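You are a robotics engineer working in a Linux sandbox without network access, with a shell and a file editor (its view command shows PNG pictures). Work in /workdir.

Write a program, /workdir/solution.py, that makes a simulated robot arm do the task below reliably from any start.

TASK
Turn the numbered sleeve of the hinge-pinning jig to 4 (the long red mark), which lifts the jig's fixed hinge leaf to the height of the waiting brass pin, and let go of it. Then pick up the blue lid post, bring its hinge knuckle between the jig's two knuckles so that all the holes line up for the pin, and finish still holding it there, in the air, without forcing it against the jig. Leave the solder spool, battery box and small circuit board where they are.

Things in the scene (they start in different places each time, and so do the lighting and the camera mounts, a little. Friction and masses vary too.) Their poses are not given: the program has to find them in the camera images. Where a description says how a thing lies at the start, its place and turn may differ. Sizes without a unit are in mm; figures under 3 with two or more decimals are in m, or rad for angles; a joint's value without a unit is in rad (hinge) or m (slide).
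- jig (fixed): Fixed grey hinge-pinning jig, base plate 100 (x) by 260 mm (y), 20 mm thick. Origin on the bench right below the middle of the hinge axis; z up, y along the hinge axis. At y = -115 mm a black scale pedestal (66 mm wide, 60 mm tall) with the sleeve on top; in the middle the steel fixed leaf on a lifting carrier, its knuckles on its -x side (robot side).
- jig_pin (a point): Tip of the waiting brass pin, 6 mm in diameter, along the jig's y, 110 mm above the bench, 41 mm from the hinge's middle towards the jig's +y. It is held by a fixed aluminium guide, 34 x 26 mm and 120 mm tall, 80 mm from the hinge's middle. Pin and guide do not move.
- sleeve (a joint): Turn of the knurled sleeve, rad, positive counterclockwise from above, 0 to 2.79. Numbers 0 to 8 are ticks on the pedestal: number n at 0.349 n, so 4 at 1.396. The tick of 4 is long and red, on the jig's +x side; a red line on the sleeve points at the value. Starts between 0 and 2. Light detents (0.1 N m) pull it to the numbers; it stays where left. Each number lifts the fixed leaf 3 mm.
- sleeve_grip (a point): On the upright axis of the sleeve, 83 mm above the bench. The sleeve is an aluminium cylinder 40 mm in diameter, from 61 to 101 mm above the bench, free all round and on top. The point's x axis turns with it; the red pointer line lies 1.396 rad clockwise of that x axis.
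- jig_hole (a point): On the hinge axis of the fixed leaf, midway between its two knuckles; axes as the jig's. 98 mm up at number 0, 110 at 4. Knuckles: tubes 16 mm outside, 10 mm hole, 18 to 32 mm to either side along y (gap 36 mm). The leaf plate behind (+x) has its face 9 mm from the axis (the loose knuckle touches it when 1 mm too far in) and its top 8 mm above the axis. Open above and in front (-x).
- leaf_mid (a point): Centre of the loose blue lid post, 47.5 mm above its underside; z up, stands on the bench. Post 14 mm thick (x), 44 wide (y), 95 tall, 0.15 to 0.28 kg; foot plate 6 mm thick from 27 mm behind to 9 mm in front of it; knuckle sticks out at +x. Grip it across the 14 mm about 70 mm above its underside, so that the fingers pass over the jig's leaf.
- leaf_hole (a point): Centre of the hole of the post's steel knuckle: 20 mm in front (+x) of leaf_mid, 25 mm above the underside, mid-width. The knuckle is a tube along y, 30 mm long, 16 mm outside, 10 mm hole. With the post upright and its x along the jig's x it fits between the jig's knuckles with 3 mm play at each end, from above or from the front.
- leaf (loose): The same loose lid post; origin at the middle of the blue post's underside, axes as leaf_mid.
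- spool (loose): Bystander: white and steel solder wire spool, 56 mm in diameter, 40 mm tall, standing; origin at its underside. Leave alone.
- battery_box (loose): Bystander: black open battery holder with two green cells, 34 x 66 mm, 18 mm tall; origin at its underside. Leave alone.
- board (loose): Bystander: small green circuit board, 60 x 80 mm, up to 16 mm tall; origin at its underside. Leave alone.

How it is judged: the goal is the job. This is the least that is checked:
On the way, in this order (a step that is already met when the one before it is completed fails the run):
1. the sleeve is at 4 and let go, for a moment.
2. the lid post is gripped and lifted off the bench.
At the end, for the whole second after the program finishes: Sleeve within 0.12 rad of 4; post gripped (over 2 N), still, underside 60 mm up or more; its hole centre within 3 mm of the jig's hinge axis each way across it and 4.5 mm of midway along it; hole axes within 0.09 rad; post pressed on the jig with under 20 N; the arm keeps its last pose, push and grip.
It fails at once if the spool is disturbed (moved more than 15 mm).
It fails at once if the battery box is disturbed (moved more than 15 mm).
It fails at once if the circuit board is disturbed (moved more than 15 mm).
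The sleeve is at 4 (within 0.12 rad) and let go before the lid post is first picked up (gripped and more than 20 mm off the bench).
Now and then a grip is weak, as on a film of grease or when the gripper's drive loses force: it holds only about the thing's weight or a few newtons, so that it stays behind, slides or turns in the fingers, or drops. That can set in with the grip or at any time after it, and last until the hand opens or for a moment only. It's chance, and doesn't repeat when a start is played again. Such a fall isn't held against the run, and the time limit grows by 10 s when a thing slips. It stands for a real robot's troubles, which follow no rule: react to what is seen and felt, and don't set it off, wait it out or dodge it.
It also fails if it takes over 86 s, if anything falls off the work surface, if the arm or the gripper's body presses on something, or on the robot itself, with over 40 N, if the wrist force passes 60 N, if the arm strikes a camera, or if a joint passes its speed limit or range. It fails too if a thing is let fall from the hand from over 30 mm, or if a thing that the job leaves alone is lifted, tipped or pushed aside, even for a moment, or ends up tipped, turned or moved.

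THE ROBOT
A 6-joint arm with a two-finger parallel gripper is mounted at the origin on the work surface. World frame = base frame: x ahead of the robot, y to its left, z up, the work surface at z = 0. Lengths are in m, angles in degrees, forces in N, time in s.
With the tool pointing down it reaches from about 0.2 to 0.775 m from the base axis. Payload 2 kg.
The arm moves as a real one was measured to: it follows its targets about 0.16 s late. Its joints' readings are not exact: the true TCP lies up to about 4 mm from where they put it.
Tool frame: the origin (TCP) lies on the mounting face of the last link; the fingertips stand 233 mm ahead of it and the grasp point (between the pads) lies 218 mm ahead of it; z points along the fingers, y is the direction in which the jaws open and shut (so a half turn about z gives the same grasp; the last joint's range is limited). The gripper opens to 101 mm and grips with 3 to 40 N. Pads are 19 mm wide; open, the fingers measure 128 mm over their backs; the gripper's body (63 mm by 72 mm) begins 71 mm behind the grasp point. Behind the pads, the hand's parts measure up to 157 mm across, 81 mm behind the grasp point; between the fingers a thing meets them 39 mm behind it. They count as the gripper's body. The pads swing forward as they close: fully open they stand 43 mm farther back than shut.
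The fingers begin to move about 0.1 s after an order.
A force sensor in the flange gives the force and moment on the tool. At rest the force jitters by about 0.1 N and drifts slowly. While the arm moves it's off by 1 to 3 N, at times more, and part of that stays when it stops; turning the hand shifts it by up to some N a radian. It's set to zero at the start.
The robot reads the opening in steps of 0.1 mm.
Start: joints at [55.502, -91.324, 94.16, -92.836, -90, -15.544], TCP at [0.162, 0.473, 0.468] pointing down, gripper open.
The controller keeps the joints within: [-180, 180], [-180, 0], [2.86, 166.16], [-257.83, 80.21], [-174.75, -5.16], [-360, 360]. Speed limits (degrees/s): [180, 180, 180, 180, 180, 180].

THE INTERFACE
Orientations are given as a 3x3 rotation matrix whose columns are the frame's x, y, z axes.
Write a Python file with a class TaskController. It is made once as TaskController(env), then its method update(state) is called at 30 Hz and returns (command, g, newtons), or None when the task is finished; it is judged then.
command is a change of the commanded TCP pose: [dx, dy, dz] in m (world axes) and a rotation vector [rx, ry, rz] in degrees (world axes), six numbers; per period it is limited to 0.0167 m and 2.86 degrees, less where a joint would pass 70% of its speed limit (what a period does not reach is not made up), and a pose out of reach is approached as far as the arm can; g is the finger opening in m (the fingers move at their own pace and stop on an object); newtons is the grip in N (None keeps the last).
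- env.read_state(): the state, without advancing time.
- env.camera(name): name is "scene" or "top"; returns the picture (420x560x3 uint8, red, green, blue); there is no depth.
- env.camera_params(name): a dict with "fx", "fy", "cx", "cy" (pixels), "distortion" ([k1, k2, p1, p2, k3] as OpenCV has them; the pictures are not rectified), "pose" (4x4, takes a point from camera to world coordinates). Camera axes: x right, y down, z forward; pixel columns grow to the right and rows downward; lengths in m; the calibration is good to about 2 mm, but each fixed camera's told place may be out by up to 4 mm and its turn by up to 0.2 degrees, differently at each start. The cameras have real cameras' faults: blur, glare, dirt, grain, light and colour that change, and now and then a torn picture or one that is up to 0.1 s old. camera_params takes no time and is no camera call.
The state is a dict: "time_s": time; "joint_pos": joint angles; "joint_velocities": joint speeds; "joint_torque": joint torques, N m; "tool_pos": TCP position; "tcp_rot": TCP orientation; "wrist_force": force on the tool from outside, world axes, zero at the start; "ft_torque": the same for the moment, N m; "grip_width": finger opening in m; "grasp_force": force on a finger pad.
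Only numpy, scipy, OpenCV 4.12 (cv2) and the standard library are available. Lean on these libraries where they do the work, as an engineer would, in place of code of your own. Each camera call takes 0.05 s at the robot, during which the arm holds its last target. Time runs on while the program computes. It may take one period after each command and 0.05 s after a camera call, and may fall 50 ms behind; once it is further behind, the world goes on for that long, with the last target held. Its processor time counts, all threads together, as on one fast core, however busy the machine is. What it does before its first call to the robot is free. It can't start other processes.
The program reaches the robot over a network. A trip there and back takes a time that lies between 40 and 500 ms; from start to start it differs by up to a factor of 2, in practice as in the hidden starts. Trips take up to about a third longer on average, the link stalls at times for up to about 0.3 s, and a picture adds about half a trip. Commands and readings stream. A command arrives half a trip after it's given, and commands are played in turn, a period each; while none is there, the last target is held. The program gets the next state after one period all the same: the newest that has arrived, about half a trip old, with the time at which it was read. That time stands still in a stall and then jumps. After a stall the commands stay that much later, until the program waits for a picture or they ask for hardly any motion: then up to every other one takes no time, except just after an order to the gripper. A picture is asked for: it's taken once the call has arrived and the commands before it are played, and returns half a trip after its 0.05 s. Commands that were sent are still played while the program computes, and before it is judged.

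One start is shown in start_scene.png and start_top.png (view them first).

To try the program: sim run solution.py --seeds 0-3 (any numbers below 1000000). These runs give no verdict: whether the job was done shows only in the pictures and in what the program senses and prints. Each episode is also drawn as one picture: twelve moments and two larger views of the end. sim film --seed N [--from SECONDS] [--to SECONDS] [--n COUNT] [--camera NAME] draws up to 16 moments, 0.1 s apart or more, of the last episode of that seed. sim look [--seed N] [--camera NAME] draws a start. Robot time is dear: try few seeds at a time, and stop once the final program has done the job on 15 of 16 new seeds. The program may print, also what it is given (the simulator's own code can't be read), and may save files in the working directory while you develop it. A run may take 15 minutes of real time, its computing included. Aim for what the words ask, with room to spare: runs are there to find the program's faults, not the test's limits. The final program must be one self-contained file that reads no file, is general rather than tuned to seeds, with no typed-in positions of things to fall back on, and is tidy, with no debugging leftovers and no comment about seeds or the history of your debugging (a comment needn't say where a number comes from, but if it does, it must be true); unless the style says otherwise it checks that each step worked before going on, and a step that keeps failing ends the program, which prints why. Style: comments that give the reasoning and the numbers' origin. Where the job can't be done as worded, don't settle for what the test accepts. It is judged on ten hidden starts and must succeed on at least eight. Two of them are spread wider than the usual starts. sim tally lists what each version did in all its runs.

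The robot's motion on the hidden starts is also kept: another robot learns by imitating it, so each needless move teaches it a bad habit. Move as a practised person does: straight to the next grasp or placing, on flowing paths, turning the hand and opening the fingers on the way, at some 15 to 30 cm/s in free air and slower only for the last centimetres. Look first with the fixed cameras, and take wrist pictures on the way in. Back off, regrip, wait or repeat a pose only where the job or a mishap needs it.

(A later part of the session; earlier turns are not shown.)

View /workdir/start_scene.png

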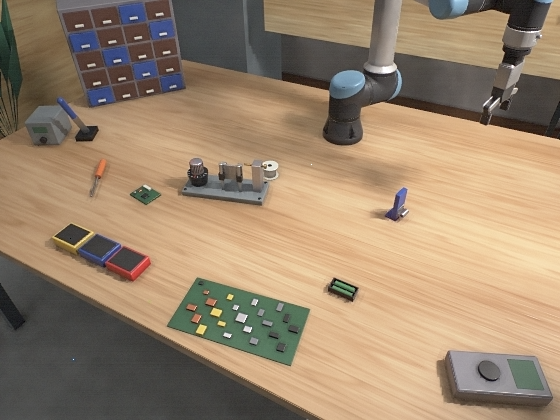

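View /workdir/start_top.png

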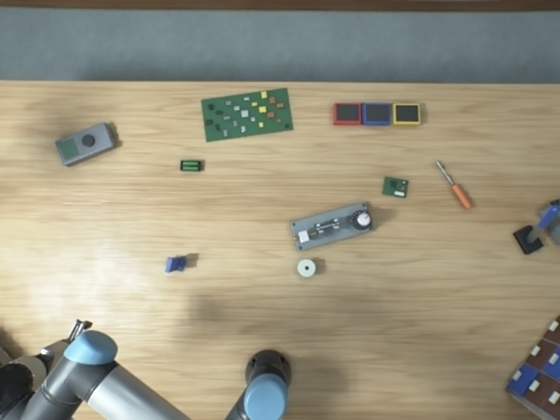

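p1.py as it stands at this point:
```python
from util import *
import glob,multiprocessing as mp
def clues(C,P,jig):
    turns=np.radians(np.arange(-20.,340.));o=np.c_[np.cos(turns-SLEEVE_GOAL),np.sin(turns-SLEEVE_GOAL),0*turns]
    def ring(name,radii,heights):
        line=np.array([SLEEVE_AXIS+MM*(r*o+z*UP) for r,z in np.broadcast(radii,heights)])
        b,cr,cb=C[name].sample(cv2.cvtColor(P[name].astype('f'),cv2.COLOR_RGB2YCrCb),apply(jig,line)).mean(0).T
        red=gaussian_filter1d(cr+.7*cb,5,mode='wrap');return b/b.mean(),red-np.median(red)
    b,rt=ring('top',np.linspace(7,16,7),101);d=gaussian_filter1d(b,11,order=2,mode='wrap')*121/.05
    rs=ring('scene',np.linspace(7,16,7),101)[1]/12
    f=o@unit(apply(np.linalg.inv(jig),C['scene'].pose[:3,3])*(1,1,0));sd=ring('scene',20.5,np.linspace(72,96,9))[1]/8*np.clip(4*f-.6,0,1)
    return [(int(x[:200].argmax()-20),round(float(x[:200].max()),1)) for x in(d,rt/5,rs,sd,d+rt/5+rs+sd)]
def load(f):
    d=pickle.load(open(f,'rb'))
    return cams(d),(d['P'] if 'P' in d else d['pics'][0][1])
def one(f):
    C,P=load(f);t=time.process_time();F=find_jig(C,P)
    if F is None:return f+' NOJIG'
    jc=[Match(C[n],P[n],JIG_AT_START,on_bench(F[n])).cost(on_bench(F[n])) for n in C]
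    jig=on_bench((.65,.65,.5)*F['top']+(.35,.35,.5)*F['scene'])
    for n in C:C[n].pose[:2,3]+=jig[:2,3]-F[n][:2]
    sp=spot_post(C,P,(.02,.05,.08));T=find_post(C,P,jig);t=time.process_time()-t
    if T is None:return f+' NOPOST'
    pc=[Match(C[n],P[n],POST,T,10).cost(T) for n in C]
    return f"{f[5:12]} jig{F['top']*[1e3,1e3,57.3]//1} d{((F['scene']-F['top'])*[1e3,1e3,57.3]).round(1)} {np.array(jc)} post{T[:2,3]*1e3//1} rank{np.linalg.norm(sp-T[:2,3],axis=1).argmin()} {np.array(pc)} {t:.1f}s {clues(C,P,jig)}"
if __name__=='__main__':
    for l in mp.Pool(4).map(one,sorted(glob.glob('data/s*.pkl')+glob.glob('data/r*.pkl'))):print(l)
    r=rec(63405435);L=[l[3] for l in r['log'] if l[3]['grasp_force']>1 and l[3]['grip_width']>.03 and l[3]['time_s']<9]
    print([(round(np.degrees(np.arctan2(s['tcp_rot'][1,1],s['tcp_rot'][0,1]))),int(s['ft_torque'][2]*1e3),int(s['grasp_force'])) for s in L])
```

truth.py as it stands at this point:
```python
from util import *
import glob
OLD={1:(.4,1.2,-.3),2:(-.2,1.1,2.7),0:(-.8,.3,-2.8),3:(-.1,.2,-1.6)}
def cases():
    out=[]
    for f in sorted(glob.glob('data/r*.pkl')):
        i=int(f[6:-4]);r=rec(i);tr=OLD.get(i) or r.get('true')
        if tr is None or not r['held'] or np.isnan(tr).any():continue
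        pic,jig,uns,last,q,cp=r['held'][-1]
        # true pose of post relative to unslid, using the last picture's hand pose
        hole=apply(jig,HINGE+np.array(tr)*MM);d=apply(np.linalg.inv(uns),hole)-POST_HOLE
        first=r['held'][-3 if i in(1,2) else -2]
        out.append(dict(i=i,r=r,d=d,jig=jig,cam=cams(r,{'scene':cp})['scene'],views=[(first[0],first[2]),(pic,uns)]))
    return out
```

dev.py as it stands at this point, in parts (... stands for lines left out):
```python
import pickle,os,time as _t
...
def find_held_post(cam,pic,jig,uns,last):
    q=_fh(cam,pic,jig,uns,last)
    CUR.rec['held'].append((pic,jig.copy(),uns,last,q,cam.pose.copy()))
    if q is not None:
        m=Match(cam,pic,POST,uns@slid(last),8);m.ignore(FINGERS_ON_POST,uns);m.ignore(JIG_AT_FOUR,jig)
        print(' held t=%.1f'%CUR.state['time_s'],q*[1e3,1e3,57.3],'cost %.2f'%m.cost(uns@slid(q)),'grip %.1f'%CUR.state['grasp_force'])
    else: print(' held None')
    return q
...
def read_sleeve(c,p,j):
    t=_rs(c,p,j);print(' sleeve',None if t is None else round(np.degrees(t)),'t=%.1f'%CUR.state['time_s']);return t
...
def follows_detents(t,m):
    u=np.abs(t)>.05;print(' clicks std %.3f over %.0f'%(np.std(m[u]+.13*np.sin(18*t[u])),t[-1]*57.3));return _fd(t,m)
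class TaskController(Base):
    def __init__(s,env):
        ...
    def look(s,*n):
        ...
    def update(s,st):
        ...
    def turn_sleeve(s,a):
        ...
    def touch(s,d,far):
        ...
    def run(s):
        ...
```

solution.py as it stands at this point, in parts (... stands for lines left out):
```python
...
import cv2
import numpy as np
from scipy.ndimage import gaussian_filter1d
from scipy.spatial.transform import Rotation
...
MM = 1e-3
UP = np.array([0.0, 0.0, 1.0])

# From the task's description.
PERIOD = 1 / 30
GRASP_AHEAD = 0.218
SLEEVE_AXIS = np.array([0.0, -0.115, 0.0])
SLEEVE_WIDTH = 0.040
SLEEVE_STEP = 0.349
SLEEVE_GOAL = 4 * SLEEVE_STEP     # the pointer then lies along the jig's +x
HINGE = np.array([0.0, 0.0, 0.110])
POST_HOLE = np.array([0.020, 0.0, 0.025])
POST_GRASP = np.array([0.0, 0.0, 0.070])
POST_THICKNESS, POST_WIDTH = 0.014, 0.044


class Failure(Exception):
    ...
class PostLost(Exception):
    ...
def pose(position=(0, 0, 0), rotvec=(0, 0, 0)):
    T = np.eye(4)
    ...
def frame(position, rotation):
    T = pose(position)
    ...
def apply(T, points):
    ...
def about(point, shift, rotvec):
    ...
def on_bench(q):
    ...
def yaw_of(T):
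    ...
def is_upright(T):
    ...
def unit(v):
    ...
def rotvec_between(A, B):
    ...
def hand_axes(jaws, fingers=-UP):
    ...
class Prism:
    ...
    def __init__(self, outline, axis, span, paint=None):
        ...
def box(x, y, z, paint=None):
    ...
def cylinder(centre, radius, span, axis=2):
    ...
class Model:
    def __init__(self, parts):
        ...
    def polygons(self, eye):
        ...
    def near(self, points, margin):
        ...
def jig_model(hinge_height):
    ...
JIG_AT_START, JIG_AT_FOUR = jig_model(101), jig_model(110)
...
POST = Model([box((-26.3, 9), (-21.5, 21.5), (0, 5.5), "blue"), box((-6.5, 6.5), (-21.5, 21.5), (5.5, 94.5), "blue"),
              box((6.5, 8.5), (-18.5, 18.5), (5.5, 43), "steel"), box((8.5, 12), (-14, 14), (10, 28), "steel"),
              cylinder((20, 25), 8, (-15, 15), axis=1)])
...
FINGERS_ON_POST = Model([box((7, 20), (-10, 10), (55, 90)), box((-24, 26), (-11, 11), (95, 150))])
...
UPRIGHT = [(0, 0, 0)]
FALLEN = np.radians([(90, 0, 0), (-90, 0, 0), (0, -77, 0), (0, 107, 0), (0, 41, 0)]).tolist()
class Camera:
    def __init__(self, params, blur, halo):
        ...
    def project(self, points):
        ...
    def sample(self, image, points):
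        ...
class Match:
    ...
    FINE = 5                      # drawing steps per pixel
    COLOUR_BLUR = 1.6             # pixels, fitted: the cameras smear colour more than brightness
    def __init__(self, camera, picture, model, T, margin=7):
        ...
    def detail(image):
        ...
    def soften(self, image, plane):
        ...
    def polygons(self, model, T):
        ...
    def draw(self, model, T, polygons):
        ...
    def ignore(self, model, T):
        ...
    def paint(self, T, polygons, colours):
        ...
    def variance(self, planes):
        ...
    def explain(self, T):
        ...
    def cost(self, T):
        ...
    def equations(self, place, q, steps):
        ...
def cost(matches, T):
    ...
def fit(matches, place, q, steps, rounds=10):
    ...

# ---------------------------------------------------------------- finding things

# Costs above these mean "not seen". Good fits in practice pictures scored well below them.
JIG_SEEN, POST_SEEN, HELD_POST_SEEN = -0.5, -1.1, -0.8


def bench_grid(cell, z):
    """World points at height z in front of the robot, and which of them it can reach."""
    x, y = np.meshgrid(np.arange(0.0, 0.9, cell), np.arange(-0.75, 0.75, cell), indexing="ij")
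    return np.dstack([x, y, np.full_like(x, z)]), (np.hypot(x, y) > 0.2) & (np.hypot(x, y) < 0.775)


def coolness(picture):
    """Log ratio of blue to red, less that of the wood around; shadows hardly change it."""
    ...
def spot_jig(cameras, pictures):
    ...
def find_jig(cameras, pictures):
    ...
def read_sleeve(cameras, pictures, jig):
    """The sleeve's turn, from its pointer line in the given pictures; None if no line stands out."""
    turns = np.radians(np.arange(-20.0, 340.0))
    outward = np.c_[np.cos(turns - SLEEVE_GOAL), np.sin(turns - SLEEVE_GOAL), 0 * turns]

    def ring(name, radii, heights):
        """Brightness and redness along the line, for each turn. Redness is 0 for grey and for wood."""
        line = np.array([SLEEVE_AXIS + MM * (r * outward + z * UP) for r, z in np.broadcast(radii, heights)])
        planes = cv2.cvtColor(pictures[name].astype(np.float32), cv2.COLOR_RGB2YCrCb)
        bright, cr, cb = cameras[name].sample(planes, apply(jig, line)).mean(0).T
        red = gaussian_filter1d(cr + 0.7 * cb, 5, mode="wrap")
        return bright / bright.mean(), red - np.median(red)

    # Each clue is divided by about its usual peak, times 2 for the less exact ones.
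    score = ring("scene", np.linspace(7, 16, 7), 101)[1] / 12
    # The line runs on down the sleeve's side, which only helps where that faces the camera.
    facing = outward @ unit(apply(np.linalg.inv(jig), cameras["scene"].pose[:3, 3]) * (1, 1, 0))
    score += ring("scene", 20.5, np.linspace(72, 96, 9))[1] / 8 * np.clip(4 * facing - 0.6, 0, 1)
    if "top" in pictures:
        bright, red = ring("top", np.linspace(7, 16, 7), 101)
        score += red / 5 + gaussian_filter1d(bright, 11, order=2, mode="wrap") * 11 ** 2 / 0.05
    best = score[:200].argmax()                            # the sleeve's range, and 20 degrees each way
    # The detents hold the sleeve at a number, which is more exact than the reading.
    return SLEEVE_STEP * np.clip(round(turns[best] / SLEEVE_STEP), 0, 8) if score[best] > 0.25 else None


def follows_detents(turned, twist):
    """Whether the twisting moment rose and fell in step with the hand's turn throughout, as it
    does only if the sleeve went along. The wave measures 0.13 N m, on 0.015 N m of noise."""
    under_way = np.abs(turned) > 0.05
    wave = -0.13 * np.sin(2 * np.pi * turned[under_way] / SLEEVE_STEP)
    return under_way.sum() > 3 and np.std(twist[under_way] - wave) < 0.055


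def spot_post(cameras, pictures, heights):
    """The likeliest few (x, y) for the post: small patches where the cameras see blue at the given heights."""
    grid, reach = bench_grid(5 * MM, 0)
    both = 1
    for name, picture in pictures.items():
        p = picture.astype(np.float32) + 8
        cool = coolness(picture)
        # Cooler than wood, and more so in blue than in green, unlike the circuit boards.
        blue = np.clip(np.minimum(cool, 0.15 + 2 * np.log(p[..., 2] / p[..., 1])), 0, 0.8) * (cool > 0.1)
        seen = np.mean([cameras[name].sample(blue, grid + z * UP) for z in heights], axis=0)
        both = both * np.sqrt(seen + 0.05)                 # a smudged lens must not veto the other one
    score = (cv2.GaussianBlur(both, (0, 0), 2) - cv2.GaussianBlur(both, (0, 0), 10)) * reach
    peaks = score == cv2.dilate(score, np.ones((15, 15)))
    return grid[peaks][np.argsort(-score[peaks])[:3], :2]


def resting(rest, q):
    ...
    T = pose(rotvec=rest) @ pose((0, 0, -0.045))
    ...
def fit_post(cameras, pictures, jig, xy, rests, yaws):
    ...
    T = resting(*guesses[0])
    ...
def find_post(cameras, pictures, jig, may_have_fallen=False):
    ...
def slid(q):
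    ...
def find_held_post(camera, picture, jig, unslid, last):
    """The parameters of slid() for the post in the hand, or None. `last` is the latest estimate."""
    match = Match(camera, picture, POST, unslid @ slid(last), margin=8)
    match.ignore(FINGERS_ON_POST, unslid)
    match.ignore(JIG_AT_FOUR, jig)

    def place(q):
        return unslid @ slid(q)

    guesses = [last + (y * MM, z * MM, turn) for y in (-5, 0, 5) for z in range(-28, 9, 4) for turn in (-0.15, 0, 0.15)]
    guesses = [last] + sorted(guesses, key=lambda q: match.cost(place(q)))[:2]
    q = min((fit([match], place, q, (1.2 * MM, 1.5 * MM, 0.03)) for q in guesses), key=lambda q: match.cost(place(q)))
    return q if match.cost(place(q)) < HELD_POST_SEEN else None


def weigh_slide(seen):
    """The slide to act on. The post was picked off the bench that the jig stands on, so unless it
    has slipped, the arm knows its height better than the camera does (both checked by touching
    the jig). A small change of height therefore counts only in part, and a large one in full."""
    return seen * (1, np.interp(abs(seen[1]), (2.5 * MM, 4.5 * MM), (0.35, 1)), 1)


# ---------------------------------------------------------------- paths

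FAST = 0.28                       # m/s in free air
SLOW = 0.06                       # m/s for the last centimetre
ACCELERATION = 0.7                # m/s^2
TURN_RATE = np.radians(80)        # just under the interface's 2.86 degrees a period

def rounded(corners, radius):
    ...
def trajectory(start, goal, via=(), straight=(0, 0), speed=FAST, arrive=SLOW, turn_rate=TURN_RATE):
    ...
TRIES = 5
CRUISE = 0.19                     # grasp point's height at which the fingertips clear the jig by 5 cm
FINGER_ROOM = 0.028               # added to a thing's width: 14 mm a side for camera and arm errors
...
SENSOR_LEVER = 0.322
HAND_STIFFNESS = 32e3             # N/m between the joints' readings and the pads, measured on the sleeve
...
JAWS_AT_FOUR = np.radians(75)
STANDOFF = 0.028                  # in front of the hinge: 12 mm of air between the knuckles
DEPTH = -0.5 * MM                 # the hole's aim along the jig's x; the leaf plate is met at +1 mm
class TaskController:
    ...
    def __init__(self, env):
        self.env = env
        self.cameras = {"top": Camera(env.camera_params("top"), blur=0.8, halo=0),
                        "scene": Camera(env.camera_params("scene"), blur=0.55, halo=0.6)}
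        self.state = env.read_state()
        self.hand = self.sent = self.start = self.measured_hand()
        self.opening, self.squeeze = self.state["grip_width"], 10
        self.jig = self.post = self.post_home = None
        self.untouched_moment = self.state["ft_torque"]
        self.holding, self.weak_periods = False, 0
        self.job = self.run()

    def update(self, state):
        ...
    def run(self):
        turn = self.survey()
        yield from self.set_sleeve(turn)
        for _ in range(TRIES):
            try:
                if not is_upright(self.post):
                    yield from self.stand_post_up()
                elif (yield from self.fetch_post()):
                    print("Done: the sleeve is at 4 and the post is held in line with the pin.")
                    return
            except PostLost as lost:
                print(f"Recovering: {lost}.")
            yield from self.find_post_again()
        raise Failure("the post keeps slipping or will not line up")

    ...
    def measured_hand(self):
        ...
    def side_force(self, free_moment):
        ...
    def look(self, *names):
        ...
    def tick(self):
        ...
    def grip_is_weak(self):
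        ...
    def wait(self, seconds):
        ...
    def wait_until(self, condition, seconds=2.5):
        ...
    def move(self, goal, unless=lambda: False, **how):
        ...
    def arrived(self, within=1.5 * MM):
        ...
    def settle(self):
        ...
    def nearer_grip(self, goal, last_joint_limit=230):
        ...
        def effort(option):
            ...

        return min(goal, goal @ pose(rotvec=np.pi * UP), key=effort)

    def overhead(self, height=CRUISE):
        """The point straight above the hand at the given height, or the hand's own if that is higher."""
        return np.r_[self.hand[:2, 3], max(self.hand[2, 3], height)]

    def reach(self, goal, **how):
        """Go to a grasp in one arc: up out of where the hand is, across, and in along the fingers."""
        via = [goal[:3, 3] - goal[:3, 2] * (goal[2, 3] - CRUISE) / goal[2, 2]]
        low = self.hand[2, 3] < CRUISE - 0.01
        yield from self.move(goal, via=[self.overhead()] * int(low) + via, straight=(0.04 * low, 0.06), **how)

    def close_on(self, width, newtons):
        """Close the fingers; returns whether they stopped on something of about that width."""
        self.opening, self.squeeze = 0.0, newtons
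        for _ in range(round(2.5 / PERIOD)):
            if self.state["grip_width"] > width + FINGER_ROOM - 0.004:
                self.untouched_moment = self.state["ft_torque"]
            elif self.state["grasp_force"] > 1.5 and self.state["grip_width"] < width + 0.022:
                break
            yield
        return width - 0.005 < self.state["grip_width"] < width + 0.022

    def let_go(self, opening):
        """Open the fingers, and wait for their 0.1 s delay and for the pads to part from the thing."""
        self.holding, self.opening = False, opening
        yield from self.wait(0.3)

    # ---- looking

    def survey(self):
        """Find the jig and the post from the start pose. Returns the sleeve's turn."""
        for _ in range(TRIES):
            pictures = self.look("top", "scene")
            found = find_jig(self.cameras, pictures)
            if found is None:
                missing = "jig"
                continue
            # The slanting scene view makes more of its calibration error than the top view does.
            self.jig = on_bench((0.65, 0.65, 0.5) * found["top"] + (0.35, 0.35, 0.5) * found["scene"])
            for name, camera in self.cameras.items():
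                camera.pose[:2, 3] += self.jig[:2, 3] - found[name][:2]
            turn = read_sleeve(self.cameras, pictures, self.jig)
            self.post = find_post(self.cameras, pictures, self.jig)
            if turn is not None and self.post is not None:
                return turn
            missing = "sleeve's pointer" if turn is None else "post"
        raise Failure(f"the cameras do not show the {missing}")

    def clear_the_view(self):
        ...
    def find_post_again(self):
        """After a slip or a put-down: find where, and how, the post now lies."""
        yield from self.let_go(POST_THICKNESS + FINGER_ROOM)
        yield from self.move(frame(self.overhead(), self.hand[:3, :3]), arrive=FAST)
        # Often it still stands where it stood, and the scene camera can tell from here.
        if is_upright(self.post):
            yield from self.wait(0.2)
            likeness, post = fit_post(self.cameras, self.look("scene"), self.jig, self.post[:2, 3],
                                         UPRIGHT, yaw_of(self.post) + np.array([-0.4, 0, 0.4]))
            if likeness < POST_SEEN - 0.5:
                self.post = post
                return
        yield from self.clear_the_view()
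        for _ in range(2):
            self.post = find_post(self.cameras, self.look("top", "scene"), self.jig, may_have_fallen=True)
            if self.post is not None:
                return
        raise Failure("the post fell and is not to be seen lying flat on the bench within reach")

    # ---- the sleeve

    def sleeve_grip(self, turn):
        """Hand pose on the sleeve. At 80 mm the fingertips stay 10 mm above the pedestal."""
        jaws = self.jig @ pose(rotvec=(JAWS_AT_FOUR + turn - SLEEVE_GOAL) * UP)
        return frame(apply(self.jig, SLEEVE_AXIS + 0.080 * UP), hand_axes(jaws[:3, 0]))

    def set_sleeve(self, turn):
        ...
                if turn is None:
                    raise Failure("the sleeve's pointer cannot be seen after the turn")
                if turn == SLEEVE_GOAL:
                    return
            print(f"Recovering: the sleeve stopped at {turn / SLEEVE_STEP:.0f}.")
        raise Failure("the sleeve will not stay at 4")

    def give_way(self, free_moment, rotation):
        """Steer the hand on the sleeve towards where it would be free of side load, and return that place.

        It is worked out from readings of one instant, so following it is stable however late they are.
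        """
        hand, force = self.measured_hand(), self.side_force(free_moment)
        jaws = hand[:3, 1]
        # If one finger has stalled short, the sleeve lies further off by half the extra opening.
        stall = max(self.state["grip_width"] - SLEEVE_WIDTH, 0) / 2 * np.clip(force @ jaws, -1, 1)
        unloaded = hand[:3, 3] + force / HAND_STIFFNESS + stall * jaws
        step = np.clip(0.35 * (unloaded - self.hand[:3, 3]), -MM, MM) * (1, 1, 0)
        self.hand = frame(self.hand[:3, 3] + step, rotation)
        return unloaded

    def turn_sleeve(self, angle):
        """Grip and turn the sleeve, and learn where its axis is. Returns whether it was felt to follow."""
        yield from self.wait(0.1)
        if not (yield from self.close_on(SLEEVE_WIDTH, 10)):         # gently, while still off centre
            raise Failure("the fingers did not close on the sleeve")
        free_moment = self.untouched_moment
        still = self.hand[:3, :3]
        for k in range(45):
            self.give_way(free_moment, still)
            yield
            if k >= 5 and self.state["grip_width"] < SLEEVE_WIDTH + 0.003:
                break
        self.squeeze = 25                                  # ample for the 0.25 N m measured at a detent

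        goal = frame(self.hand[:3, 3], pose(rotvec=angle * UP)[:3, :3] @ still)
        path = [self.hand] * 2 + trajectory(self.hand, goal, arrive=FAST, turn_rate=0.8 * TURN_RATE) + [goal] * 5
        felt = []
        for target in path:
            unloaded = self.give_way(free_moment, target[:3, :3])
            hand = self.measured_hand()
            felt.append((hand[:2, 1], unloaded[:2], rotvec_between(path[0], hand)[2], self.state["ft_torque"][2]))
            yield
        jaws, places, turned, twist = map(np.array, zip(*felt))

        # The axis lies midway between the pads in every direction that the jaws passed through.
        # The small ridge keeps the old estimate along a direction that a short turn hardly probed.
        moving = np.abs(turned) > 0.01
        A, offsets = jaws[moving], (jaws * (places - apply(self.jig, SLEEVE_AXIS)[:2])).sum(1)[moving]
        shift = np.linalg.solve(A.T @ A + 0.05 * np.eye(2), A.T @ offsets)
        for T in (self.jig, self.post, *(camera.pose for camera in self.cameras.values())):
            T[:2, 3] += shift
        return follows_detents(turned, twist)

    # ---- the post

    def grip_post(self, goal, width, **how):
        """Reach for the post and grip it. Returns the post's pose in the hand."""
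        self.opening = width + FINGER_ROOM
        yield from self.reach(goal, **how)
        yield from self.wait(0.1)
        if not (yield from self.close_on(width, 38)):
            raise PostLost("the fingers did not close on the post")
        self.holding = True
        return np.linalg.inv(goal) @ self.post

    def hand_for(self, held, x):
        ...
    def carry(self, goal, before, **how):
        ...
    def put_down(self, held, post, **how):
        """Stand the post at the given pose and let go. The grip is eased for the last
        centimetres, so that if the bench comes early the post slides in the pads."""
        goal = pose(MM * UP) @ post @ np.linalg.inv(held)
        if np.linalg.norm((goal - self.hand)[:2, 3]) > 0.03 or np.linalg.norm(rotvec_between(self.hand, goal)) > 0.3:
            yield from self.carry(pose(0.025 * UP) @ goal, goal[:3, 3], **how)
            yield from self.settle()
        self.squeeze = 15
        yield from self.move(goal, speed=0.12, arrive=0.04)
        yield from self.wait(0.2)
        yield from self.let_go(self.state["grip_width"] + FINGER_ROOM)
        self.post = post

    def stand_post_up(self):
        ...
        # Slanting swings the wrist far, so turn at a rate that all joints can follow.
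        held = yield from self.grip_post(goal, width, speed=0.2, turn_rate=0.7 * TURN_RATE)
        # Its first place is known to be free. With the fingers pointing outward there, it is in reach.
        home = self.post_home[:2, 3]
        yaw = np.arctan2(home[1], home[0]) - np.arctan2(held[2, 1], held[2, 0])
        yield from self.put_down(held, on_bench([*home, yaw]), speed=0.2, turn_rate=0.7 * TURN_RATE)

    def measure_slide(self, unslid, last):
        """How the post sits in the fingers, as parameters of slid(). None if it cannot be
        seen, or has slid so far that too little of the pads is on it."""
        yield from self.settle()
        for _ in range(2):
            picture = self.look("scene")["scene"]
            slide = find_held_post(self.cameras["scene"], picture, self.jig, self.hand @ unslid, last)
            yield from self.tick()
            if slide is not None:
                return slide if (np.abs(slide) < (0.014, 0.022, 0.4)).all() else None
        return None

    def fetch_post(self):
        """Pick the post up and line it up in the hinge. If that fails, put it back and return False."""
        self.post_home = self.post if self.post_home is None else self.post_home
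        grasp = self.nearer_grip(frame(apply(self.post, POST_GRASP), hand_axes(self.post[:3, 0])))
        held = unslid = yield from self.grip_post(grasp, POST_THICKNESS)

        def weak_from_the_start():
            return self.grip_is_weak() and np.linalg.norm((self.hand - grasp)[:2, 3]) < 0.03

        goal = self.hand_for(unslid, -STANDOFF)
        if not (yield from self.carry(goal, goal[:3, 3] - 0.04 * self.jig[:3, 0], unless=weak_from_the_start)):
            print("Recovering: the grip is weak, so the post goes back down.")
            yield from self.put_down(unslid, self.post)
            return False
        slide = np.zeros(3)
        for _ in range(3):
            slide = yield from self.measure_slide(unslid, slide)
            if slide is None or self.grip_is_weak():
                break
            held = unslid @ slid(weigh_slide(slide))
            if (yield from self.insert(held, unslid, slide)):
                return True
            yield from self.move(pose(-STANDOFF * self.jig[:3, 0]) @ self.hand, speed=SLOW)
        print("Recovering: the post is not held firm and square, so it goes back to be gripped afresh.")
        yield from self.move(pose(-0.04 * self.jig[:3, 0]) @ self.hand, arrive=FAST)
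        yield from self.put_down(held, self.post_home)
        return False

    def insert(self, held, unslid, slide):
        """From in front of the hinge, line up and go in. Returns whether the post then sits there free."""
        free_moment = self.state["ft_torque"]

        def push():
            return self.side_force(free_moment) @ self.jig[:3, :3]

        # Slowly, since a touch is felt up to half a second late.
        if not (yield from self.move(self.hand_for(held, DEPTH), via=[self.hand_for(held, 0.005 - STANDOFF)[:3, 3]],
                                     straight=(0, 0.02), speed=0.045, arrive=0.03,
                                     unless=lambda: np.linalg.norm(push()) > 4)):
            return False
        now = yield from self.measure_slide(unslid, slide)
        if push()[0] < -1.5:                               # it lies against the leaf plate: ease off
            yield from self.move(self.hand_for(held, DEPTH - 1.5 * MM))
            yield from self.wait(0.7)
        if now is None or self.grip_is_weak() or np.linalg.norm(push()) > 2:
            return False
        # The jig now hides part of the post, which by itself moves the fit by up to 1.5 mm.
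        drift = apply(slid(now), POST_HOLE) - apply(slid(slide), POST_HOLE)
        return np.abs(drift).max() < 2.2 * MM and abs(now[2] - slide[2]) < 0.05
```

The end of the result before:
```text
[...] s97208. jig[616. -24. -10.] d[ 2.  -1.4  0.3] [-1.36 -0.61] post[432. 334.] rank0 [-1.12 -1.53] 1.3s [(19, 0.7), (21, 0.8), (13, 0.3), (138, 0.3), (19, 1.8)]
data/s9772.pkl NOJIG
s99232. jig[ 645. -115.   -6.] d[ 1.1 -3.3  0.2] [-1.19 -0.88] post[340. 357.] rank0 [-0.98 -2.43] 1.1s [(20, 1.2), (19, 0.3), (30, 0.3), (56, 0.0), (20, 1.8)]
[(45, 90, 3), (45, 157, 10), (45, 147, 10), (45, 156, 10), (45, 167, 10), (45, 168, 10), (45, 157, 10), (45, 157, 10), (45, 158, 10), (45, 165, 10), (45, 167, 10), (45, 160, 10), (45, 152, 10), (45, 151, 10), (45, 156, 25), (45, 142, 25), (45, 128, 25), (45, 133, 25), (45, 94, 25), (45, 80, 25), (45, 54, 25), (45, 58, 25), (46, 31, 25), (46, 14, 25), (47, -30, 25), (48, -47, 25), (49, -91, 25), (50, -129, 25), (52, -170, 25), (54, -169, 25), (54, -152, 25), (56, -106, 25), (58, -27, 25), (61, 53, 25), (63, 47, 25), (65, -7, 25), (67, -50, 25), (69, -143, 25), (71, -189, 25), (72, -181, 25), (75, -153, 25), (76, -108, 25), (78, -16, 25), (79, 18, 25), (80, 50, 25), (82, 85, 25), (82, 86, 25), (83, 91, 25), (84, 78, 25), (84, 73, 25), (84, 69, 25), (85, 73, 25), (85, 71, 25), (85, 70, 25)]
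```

```bash
cd /workdir; cat > p2.py <<'E'
from p1 import *
C,P=load('data/s9772.pkl');q=spot_jig(C,P);print(q);ims=[P['top'][...,::-1],P['scene'][...,::-1]];o=[]
for n in C:
    m=Match(C[n],P[n],JIG_AT_START,on_bench(q));q=fit([m],on_bench,q,(.0015,.0015,.012),15);print(q,m.cost(on_bench(q)));o.append(overlay(m,on_bench(q)))
A=tile(ims+o,4,420,450)
rows=[[],[]]
for f in 's11637 s1135 s25546 s35001 r34431000 s21368 s56561 s21954 s51101'.split():
    C,P=load(f'data/{f}.pkl');F=find_jig(C,P)
    for k,n in enumerate(C):
        a=np.linspace(.04,-.04,200);X,Y=np.meshgrid(a,a,indexing='ij')
        im=cv2.remap(P[n],C[n].project(apply(on_bench(F[n]),np.dstack([X,Y-.115,X*0+.101]))).astype('f'),None,cv2.INTER_CUBIC)[...,::-1].copy()
        im=cv2.normalize(im,None,0,300,cv2.NORM_MINMAX);cv2.circle(im,(100,100),50,(0,255,0));cv2.circle(im,(100,100),1,(0,255,0))
        for t in(0,20,40):cv2.circle(im,(int(100-50*np.sin(np.radians(t-80))),int(100-50*np.cos(np.radians(t-80)))),2,(0,255,255),-1)
        rows[k].append(im)
cv2.imwrite('pics/o.png',np.vstack([A]+[np.hstack(r) for r in rows]))
E
OPENBLAS_NUM_THREADS=1 python3 p2.py
```

View /workdir/pics/o.png

```text
[ 0.7   0.07 -0.21]
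[ 0.7   0.08 -0.21] -0.7805640291003053
[ 0.7   0.07 -0.21] -0.4112308460970644
```

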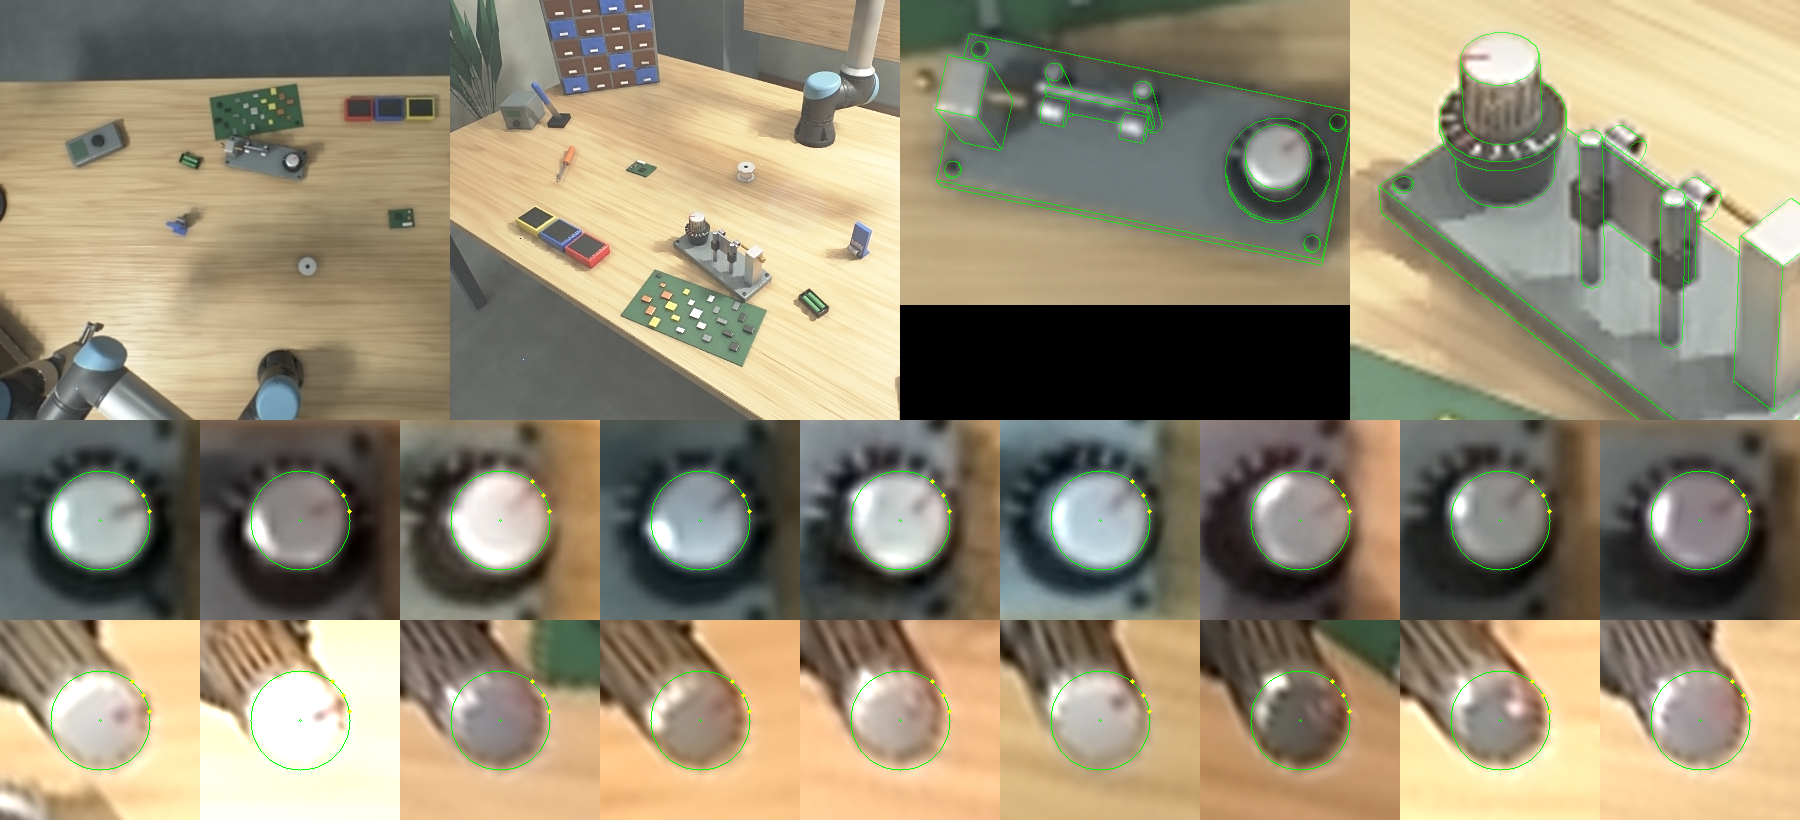

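```bash
cd /workdir; sed -i 's/^JIG_SEEN, POST_SEEN, HELD_POST_SEEN = .*/JIG_SEEN, POST_SEEN, HELD_POST_SEEN = -0.25, -0.8, -0.55/' solution.py; cat > p3.py <<'E'
from p1 import *
def prep(f):
    C,P=load(f);F=find_jig(C,P);jig=on_bench((.65,.65,.5)*F['top']+(.35,.35,.5)*F['scene'])
    for n in C:C[n].pose[:2,3]+=jig[:2,3]-F[n][:2]
    return f,C,P,jig
import os
if not os.path.exists('data/prep.p'): pickle.dump(mp.Pool(4).map(prep,sorted(glob.glob('data/s*.pkl')+glob.glob('data/r*.pkl'))),open('data/prep.p','wb'))
D=pickle.load(open('data/prep.p','rb'))
turns=np.radians(np.arange(-60.,300.));o=np.c_[np.cos(turns-SLEEVE_GOAL),np.sin(turns-SLEEVE_GOAL),0*turns]
def ring(C,P,jig,name,radii,heights):
    line=np.array([SLEEVE_AXIS+MM*(r*o+z*UP) for r,z in np.broadcast(radii,heights)])
    b,cr,cb=C[name].sample(cv2.cvtColor(P[name].astype('f'),cv2.COLOR_RGB2YCrCb),apply(jig,line)).mean(0).T
    red=gaussian_filter1d(cr+.7*cb,8,mode='wrap');return gaussian_filter1d(b/b.mean(),11,order=2,mode='wrap')*121/.05,red-np.median(red)
def peak(x,c):
    return x[c+60-22:c+60+23].argmax()+c-22
TR=[]
for f,C,P,j in D:
    d,r=ring(C,P,j,'top',np.linspace(7,16,7),101);_,s=ring(C,P,j,'scene',np.linspace(7,16,7),102)
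    c=(d+r/5+s/12)[40:240].argmax()-20;m=np.mean([peak(x,c) for x in(d,r,s)]);TR.append(int(round(m/20)*20))
TR=np.array(TR);best={}
for n in('top','scene'):
  for z in(101,102,103):
    for rr in((7,16),(10,17),(9,14),(12,18)):
        E=np.array([[peak(x,t)-t for x in ring(C,P,j,n,np.linspace(*rr,7),z)] for (f,C,P,j),t in zip(D,TR)]);best[n,z,rr]=E
        print(n,z,rr,E.mean(0),E.std(0))
A=np.c_[best['top',102,(10,17)],best['scene',102,(10,17)]];print(np.corrcoef(A.T))
for w in((1,1,0,1),(2,1,0,1),(1,1,1,1),(2,1,1,2)):
    e=A@w/sum(w);print(w,e.mean(),e.std(),e.min(),e.max())
E
OPENBLAS_NUM_THREADS=1 python3 p3.py
```

```text
top 101 (7, 16) [-1.61 -1.14] [3.83 4.53]
top 101 (10, 17) [-1.52 -1.36] [3.71 4.89]
top 101 (9, 14) [-1.64 -1.05] [3.89 5.34]
top 101 (12, 18) [-1.48 -1.36] [3.61 5.33]
top 102 (7, 16) [-1.77 -1.05] [3.65 4.54]
top 102 (10, 17) [-1.61 -1.39] [3.58 4.98]
top 102 (9, 14) [-1.75 -1.16] [3.82 5.46]
top 102 (12, 18) [-1.66 -1.5 ] [3.54 5.26]
top 103 (7, 16) [-1.89 -1.11] [3.63 4.66]
top 103 (10, 17) [-1.82 -1.27] [3.59 4.93]
top 103 (9, 14) [-1.89 -1.34] [3.86 5.59]
top 103 (12, 18) [-1.73 -1.68] [3.52 5.24]
scene 101 (7, 16) [-4.41 -6.91] [8.9  6.24]
scene 101 (10, 17) [-3.32 -6.77] [8.94 6.75]
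scene 101 (9, 14) [-3.95 -7.34] [9.84 6.09]
scene 101 (12, 18) [-2.36 -6.52] [8.51 7.43]
scene 102 (7, 16) [-0.09 -2.  ] [9.04 6.71]
scene 102 (10, 17) [ 1.09 -1.98] [8.7  7.15]
scene 102 (9, 14) [-0.05 -2.3 ] [9.15 6.51]
scene 102 (12, 18) [ 1.   -1.84] [9.19 7.84]
scene 103 (7, 16) [4.95 3.2 ] [9.58 7.07]
scene 103 (10, 17) [5.91 2.82] [8.63 7.35]
scene 103 (9, 14) [5.77 2.95] [9.43 6.96]
scene 103 (12, 18) [5.3  2.66] [8.67 7.97]
[[ 1.    0.31  0.18  0.15]
 [ 0.31  1.   -0.07 -0.04]
 [ 0.18 -0.07  1.    0.32]
 [ 0.15 -0.04  0.32  1.  ]]
(1, 1, 0, 1) -1.6590909090909092 3.414532693793993 -9.0 7.0
(2, 1, 0, 1) -1.6477272727272727 3.183015196916542 -10.0 7.75
(1, 1, 1, 1) -0.9715909090909091 3.7625607474297573 -8.5 9.75
(2, 1, 1, 2) -1.2462121212121213 3.7331251018030005 -9.5 10.166666666666666
```

```bash
cd /workdir; python3 - <<'E'
s=open('solution.py').read()
def rep(a,b):
    global s
    assert s.count(a)==1,a
    s=s.replace(a,b)
def between(a,b,new):
    global s
    i=s.index(a);j=s.index(b,i) if b else len(s)
    s=s[:i]+new+s[j:]
between('    # Each clue is divided','def spot_post','''    # Each clue is scaled so that its usual peak is about 1, or 0.5 for the less exact ones.
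    # On top the line fits best taken as 1 mm proud of the sleeve.
    score = np.zeros_like(turns)
    if "top" in pictures:
        bright, red = ring("top", np.linspace(7, 16, 7), 102)
        score += red / 5 + gaussian_filter1d(bright, 11, order=2, mode="wrap") * 11 ** 2 / 0.05
    if "scene" in pictures:
        score += ring("scene", np.linspace(7, 16, 7), 102)[1] / 12
        # The line runs on down the sleeve's side, which only helps where that faces the camera.
        facing = outward @ unit(apply(np.linalg.inv(jig), cameras["scene"].pose[:3, 3]) * (1, 1, 0))
        score += ring("scene", 20.5, np.linspace(72, 96, 9))[1] / 8 * np.clip(4 * facing - 0.6, 0, 1)
    best = score[:200].argmax()                            # the sleeve's range, and 20 degrees each way
    return [turns[best]] if score[best] > 0.25 else []


def sleeve_number(readings):
    """The detents hold the sleeve at a number, which is more exact than the readings (0.06 rad each)."""
    return int(np.clip(round(np.mean(readings) / SLEEVE_STEP), 0, 8)) if readings else None


def follows_detents(turned, twist):
    """Whether the twisting moment rose and fell in step with the hand's turn throughout, as it
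    does only if the sleeve went along. The wave measures 0.13 N m, with 0.015 N m of noise."""
    under_way = np.abs(turned) > 0.07
    phase = 2 * np.pi * turned[under_way] / SLEEVE_STEP
    A = np.c_[-np.sin(phase), np.cos(phase), np.ones_like(phase)]
    wave = np.linalg.lstsq(A, twist[under_way], rcond=None)[0]
    return wave[0] > 0.08 and np.std(twist[under_way] - A @ wave) < 0.04


''')
rep('''    """The sleeve's turn, from its pointer line in the given pictures; None if no line stands out."""''','''    """The sleeve's turn from its pointer line, as a list of one reading, or of none if no line stands out."""''')
rep("SLEEVE_GOAL = 4 * SLEEVE_STEP     # the pointer then lies along the jig's +x","SLEEVE_GOAL = 4                   # at this number the pointer lies along the jig's +x")
rep("    outward = np.c_[np.cos(turns - SLEEVE_GOAL), np.sin(turns - SLEEVE_GOAL), 0 * turns]","    bearing = turns - SLEEVE_GOAL * SLEEVE_STEP\n    outward = np.c_[np.cos(bearing), np.sin(bearing), 0 * turns]")
rep('''        turn = self.survey()
        yield from self.set_sleeve(turn)
''','''        yield from self.set_sleeve(self.survey())
''')
rep("Returns the sleeve's turn.","Returns the sleeve's readings.")
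rep('''            turn = read_sleeve(self.cameras, pictures, self.jig)
            self.post''','''            readings = read_sleeve(self.cameras, pictures, self.jig)
            self.post''')
rep('''            if turn is not None and self.post is not None:
                return turn
            missing = "sleeve's pointer" if turn is None else "post"''','''            if readings and self.post is not None:
                return readings
            missing = "post" if readings else "sleeve's pointer"''')
between('    def sleeve_grip','    def give_way','''    def set_sleeve(self, readings):
        """Turn the sleeve to 4. Ends with the open hand on its way to the post, from where this is checked."""
        def read(*names):
            return read_sleeve(self.cameras, self.look(*names), self.jig)

        for _ in range(TRIES):
            angle = (SLEEVE_GOAL - sleeve_number(readings)) * SLEEVE_STEP
            jaws = self.jig @ pose(rotvec=(JAWS_AT_FOUR - angle) * UP)
            # At 80 mm the fingertips stay 10 mm above the pedestal.
            grip = frame(apply(self.jig, SLEEVE_AXIS + 0.080 * UP), hand_axes(jaws[:3, 0]))
            yield from self.reach(self.nearer_grip(grip), SLEEVE_WIDTH)
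            followed = yield from self.turn_sleeve(angle)
            yield from self.let_go(SLEEVE_WIDTH)
            # Earlier readings still count, moved on by the turn, unless the grip slipped.
            readings = [reading + angle for reading in readings] if followed else read("scene")
            if sleeve_number(readings) in (SLEEVE_GOAL, None):
                # With the hand at the post, the top camera has the sleeve in view again.
                yield from self.reach(self.post_grasp(), POST_THICKNESS)
                readings = readings if followed else []
                seen = read("top") if followed else read("top", "scene")
                if seen and sleeve_number(readings + seen) == SLEEVE_GOAL:
                    return
                yield from self.clear_the_view()           # in case the arm was in the way
                seen = read("top", "scene")
                if not seen:
                    raise Failure("the sleeve's pointer cannot be seen after the turn")
                readings += seen
                if sleeve_number(readings) == SLEEVE_GOAL:
                    return
            print(f"Recovering: the sleeve stopped at {sleeve_number(readings)}.")
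        raise Failure("the sleeve will not stay at 4")

''')
rep("Ends with the open hand on its way to the post, from where this is checked.","The result is checked once the open hand has reached the post.")
between('    def reach(self','    def close_on','''    def reach(self, goal, width, **how):
        """Open the fingers for a thing of the given width and go to its grasp in one arc:
        up out of where the hand is, across, and in along the fingers."""
        self.opening = width + FINGER_ROOM
        if np.linalg.norm((goal - self.hand)[:3, 3]) > 0.01:
            low = self.hand[2, 3] < CRUISE - 0.01
            via = [self.overhead()] * int(low) + [goal[:3, 3] - goal[:3, 2] * (goal[2, 3] - CRUISE) / goal[2, 2]]
            yield from self.move(goal, via=via, straight=(0.04 * low, 0.06), **how)
        elif not np.allclose(goal, self.hand):             # the fingers are round it already
            yield from self.move(goal, arrive=FAST)
        else:
            return
        yield from self.wait(0.1)                          # with the fingers' own delay, this covers the arm's lag

''')
rep('''        yield from self.wait(0.1)
        if not (yield from self.close_on(SLEEVE''','''        if not (yield from self.close_on(SLEEVE''')
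rep('''        self.opening = width + FINGER_ROOM
        yield from self.reach(goal, **how)
        yield from self.wait(0.1)
''','''        yield from self.reach(goal, width, **how)
''')
rep('''    def let_go(self, opening):
        """Open the fingers, and wait for their 0.1 s delay and for the pads to part from the thing."""
        self.holding, self.opening = False, opening
''','''    def let_go(self, width):
        """Open the fingers, and wait for their 0.1 s delay and for the pads to part from the thing."""
        self.holding, self.opening = False, width + FINGER_ROOM
''')
rep('self.let_go(self.state["grip_width"] + FINGER_ROOM)','self.let_go(self.state["grip_width"])')
rep('''        yield from self.let_go(POST_THICKNESS + FINGER_ROOM)
''','''        if self.opening == 0:
            yield from self.let_go(max(self.state["grip_width"], POST_THICKNESS))
''')
rep('''    def grip_post(self''','''    def post_grasp(self):
        return self.nearer_grip(frame(apply(self.post, POST_GRASP), hand_axes(self.post[:3, 0])))

    def grip_post(self''')
rep("grasp = self.nearer_grip(frame(apply(self.post, POST_GRASP), hand_axes(self.post[:3, 0])))","grasp = self.post_grasp()")
between('def weigh_slide','# ---------------------------------------------------------------- paths','''def has_slipped(slide, references):
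    """Whether the post sits lower in the fingers, or more turned, than in each of the reference
    slides. The limits are about three times the scatter of find_held_post()."""
    return all(slide[1] < z - 3.3 * MM or abs(slide[2] - turn) > 0.055 for _, z, turn in references)


''')
rep('''    return q if match.cost(place(q)) < HELD_POST_SEEN else None''','''    return q - (0, HELD_POST_BIAS, 0) if match.cost(place(q)) < HELD_POST_SEEN else None''')
rep('''

def bench_grid''','''# The held post is seen this much too high on average, by comparison with touching the jig.
HELD_POST_BIAS = 1.5 * MM


def bench_grid''')
between('    def measure_slide',None,'''    def measure_slide(self, unslid, last):
        """How the post sits in the fingers, as parameters of slid(); None if it cannot be seen."""
        yield from self.settle()
        for _ in range(2):
            slide = find_held_post(self.cameras["scene"], self.look("scene")["scene"], self.jig, self.hand @ unslid, last)
            yield from self.tick()
            if slide is not None:
                break
        return slide

    def fetch_post(self):
        """Pick the post up and line it up in the hinge. If that fails, put it back and return False."""
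        self.post_home = self.post if self.post_home is None else self.post_home
        grasp = self.post_grasp()
        unslid = yield from self.grip_post(grasp, POST_THICKNESS)

        def weak_from_the_start():
            return self.grip_is_weak() and np.linalg.norm((self.hand - grasp)[:2, 3]) < 0.03

        front = self.hand_for(unslid, -STANDOFF)
        if not (yield from self.carry(front, front[:3, 3] - 0.04 * self.jig[:3, 0], unless=weak_from_the_start)):
            print("Recovering: the grip is weak, so the post goes back down.")
            yield from self.put_down(unslid, self.post)
            return False

        slide, seen_inside = np.zeros(3), []
        for _ in range(3):
            seen = yield from self.measure_slide(unslid, slide)
            if seen is None:
                break
            slide = seen
            # The camera cannot measure a slip finely enough to make up for it; a fresh grip undoes it.
            if has_slipped(slide, self.sound_slides) or self.grip_is_weak():
                self.sound_slides.append(slide)            # should a fresh grip look the same, it was no slip
                break
            if (yield from self.insert(unslid, slide, seen_inside)):
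                return True
            yield from self.move(front, via=[self.hand[:3, 3] - STANDOFF * self.jig[:3, 0]], speed=SLOW)
        print("Recovering: the post is not held firm and square, so it goes back to be gripped afresh.")
        yield from self.move(pose(-0.04 * self.jig[:3, 0]) @ self.hand, arrive=FAST)
        yield from self.put_down(unslid @ slid(slide), self.post_home)
        return False

    def insert(self, unslid, slide, seen_inside):
        """From in front of the hinge, line up and go in. Returns whether the post then sits there
        free and unslipped. `seen_inside` collects the slides seen there with this grip."""
        # Along the hinge only the camera knows where the hole is. In height the arm is the better
        # judge (0.5 mm against 1.2 mm, by touch), as it took the post off the jig's own bench.
        hole = apply(slid(slide), POST_HOLE) - POST_HOLE
        held = unslid @ pose((0, hole[1], 0.3 * np.clip(hole[2], -3.5 * MM, 2 * MM)))
        free_moment = self.state["ft_torque"]

        def push():
            return self.side_force(free_moment) @ self.jig[:3, :3]

        # Slowly, since a touch is felt up to half a second late.
        if not (yield from self.move(self.hand_for(held, DEPTH), via=[self.hand_for(held, 0.005 - STANDOFF)[:3, 3]],
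                                     speed=0.045, arrive=0.03, unless=lambda: np.linalg.norm(push()) > 4)):
            return False
        now = yield from self.measure_slide(unslid, slide)
        if push()[0] < -1.5:                               # it lies against the leaf plate: ease off
            yield from self.move(self.hand_for(held, DEPTH - 1.5 * MM))
            yield from self.wait(0.7)
        if now is None or self.grip_is_weak() or np.linalg.norm(push()) > 2:
            return False
        # If it looks the same as last time, and had not slipped when seen from in front since,
        # it is only the jig, hiding part of the post, that makes it look different here.
        slipped = has_slipped(now, [slide, *seen_inside])
        seen_inside.append(now)
        return not slipped
''')
rep("        self.holding, self.weak_periods = False, 0\n","        self.holding, self.weak_periods = False, 0\n        self.sound_slides = [np.zeros(3)]\n")
rep('''            if has_slipped(slide, self.sound_slides) or self.grip_is_weak():
                self.sound_slides.append(slide)            # should a fresh grip look the same, it was no slip
                break
''','''            if has_slipped(slide, self.sound_slides) or self.grip_is_weak():
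                if slide[1] > -6 * MM:                     # this may be the camera's error, if a fresh grip repeats it
                    self.sound_slides.append(slide * (1, 0.5, 0.5))
                break
''')
rep("likeness < POST_SEEN - 0.5:","likeness < 2 * POST_SEEN:")
open('solution.py','w').write(s)
s=open('dev.py').read()
rep("None if t is None else round(np.degrees(t))","list(p),np.degrees(t)")
rep("print(' clicks std %.3f over %.0f'%(np.std(m[u]+.13*np.sin(18*t[u])),t[-1]*57.3));return _fd(t,m)","u=np.abs(t)>.07;A=np.c_[-np.sin(18*t),np.cos(18*t),t*0+1][u];w=np.linalg.lstsq(A,m[u],rcond=None)[0];print(' clicks',w*1e3,'%.3f'%np.std(m[u]-A@w),_fd(t,m));return _fd(t,m)")
rep("m.cost(uns@slid(q))","m.cost(uns@slid(q+(0,HELD_POST_BIAS,0)))")
open('dev.py','w').write(s)
E
(cat solution.py dev.py; echo PROBE=True) > x.py; sim run x.py --seeds 8-15 | grep -v drawn
```

```text
seed 8: ran (28.29 s, 0.58 s of it while the program computed)
  peaks (forces smoothed over 0.04 s; joint_speed as a share of its limit): {'wrist_N': 14.75, 'joint_speed': 0.43}
  printed:
     sleeve ['top', 'scene'] [36.] t=0.0
     clicks [100.83  76.01 -58.44] 0.011 True
     jig [533.61  53.21] 10 shift [-3.7  2.9] post [442.79 245.63] 18
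     sleeve ['top'] [76.] t=9.2
     held t=12.2 [ 0.72 -0.77 -0.46] cost -1.44 grip 33.3
     held t=13.7 [ 0.32 -3.03  0.41] cost -1.85 grip 33.3
    Done: the sleeve is at 4 and the post is held in line with the pin.
     finished t=14.0
     TRUE x -0.6 y nan (play nan) z nan
     rec 63405266
seed 9: ran (32.77 s, 0.59 s of it while the program computed)
  peaks (forces smoothed over 0.04 s; joint_speed as a share of its limit): {'wrist_N': 22.88, 'joint_speed': 0.44}
  printed:
     sleeve ['top', 'scene'] [28.] t=0.0
     clicks [  -8.66  127.92 -137.3 ] 0.012 False
     jig [ 485.98 -105.05] 10 shift [-4.74 -0.28] post [577.03 335.04] 124
     sleeve ['scene'] [99.] t=7.6
    Recovering: the sleeve stopped at 5.
     clicks [137.46  34.28 128.53] 0.006 True
     jig [ 481.24 -105.33] 10 shift [0.09 0.03] post [577.12 335.07] 124
     sleeve ['top'] [74.] t=15.7
     held t=19.8 [0.4  0.32 0.74] cost -1.57 grip 33.6
     held t=21.5 [ 0.89 -1.36  0.61] cost -1.84 grip 33.6
    Done: the sleeve is at 4 and the post is held in line with the pin.
     finished t=22.0
     TRUE x -0.3 y 0.0 (play 6.4) z 1.0
     rec 34431312
seed 10: ran (25.14 s, 0.69 s of it while the program computed)
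  peaks (forces smoothed over 0.04 s; joint_speed as a share of its limit): {'wrist_N': 23.75, 'joint_speed': 0.35}
  printed:
     sleeve ['top', 'scene'] [20.] t=0.0
     clicks [ 122.89  -38.48 -166.79] 0.018 True
     jig [549.04 -44.89] -12 shift [-2.96  1.58] post [393.24 245.29] 31
     sleeve ['top'] [80.] t=9.9
     held t=13.1 [0.43 2.17 1.67] cost -1.47 grip 32.8
     held t=14.6 [ 0.79  0.33 -0.09] cost -1.91 grip 32.8
    Done: the sleeve is at 4 and the post is held in line with the pin.
     finished t=15.1
     TRUE x -0.7 y -1.1 (play 6.3) z -1.1
     rec 9985236
seed 11: ran (38.41 s, 0.81 s of it while the program computed)
  peaks (forces smoothed over 0.04 s; joint_speed as a share of its limit): {'wrist_N': 17.49, 'joint_speed': 0.6}
  printed:
     sleeve ['top', 'scene'] [1.] t=0.0
     clicks [ 126.49    1.21 -164.61] 0.021 True
     jig [437.28 -54.14] -16 shift [1.78 3.74] post [462.4  298.54] 167
     sleeve ['top'] [75.] t=10.3
     held t=14.5 [ 2.4  -3.32  0.37] cost -2.02 grip 42.8
    Recovering: the post is not held firm and square, so it goes back to be gripped afresh.
     held t=25.9 [ 2.51 -0.24  0.94] cost -1.95 grip 33.7
     held t=27.5 [2.37 0.44 0.39] cost -1.54 grip 33.7
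    Done: the sleeve is at 4 and the post is held in line with the pin.
     finished t=27.9
     TRUE x 0.0 y -0.5 (play 6.4) z 0.7
     rec 23957368
seed 12: ran (25.68 s, 0.73 s of it while the program computed)
  peaks (forces smoothed over 0.04 s; joint_speed as a share of its limit): {'wrist_N': 18.56, 'joint_speed': 0.41}
  printed:
     sleeve ['top', 'scene'] [17.] t=0.0
     clicks [129.23  44.77 -82.19] 0.021 True
     jig [473.43  94.32] -11 shift [-4.8   0.17] post [483.31 382.51] -4
     sleeve ['top'] [81.] t=9.8
     held t=13.0 [0.38 0.39 0.38] cost -1.75 grip 33.1
     held t=14.5 [ 0.33 -0.36  0.25] cost -1.70 grip 33.1
    Done: the sleeve is at 4 and the post is held in line with the pin.
     finished t=15.0
     TRUE x -0.5 y 0.1 (play 6.3) z 0.7
     rec 49851241
seed 13: ran (26.98 s, 0.74 s of it while the program computed)
  peaks (forces smoothed over 0.04 s; joint_speed as a share of its limit): {'wrist_N': 18.59, 'joint_speed': 0.61}
  printed:
     sleeve ['top', 'scene'] [-1.] t=0.0
     clicks [ 128.65    1.89 -108.65] 0.013 True
     jig [490.49 -56.6 ] -8 shift [-2.84  1.25] post [417.39 306.99] -160
     sleeve ['top'] [75.] t=10.6
     held t=14.5 [0.65 1.76 1.03] cost -1.26 grip 33.7
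     held t=16.0 [0.34 0.27 0.63] cost -1.23 grip 33.7
    Done: the sleeve is at 4 and the post is held in line with the pin.
     finished t=16.5
     TRUE x -0.1 y -0.7 (play 6.4) z -0.3
     rec 86598253
seed 14: ran (26.72 s, 0.48 s of it while the program computed)
  peaks (forces smoothed over 0.04 s; joint_speed as a share of its limit): {'wrist_N': 13.29, 'joint_speed': 0.35}
  printed:
     sleeve ['top', 'scene'] [13.] t=0.0
     clicks [ 132.68   12.13 -104.12] 0.016 True
     jig [ 496.24 -174.19] 12 shift [-0.84 -1.6 ] post [371.69 221.51] 129
     sleeve ['top'] [75.] t=10.8
     held t=14.4 [ 0.09 -1.77 -0.29] cost -1.72 grip 32.8
     held t=15.9 [-0.13 -1.44  0.55] cost -1.85 grip 32.8
    Done: the sleeve is at 4 and the post is held in line with the pin.
     finished t=16.3
     TRUE x -0.4 y 0.5 (play 6.4) z 0.3
     rec 57917251
seed 15: ran (29.04 s, 0.59 s of it while the program computed)
  peaks (forces smoothed over 0.04 s; joint_speed as a share of its limit): {'wrist_N': 41.06, 'joint_speed': 0.35}
  printed:
     sleeve ['top', 'scene'] [21.] t=0.0
     clicks [134.65   8.42 -96.78] 0.013 True
     jig [508.49  76.77] -16 shift [-1.79 -0.17] post [503.14 266.93] 20
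     sleeve ['top'] [79.] t=9.2
    Recovering: the grip is weak, so the post goes back down.
     held t=16.4 [-0.32 -1.1   0.54] cost -1.78 grip 33.4
     held t=17.9 [-0.33 -1.59  0.32] cost -1.67 grip 33.4
    Done: the sleeve is at 4 and the post is held in line with the pin.
     finished t=18.4
     TRUE x -0.2 y 0.5 (play 6.3) z 0.6
     rec 6646274
8 run
```

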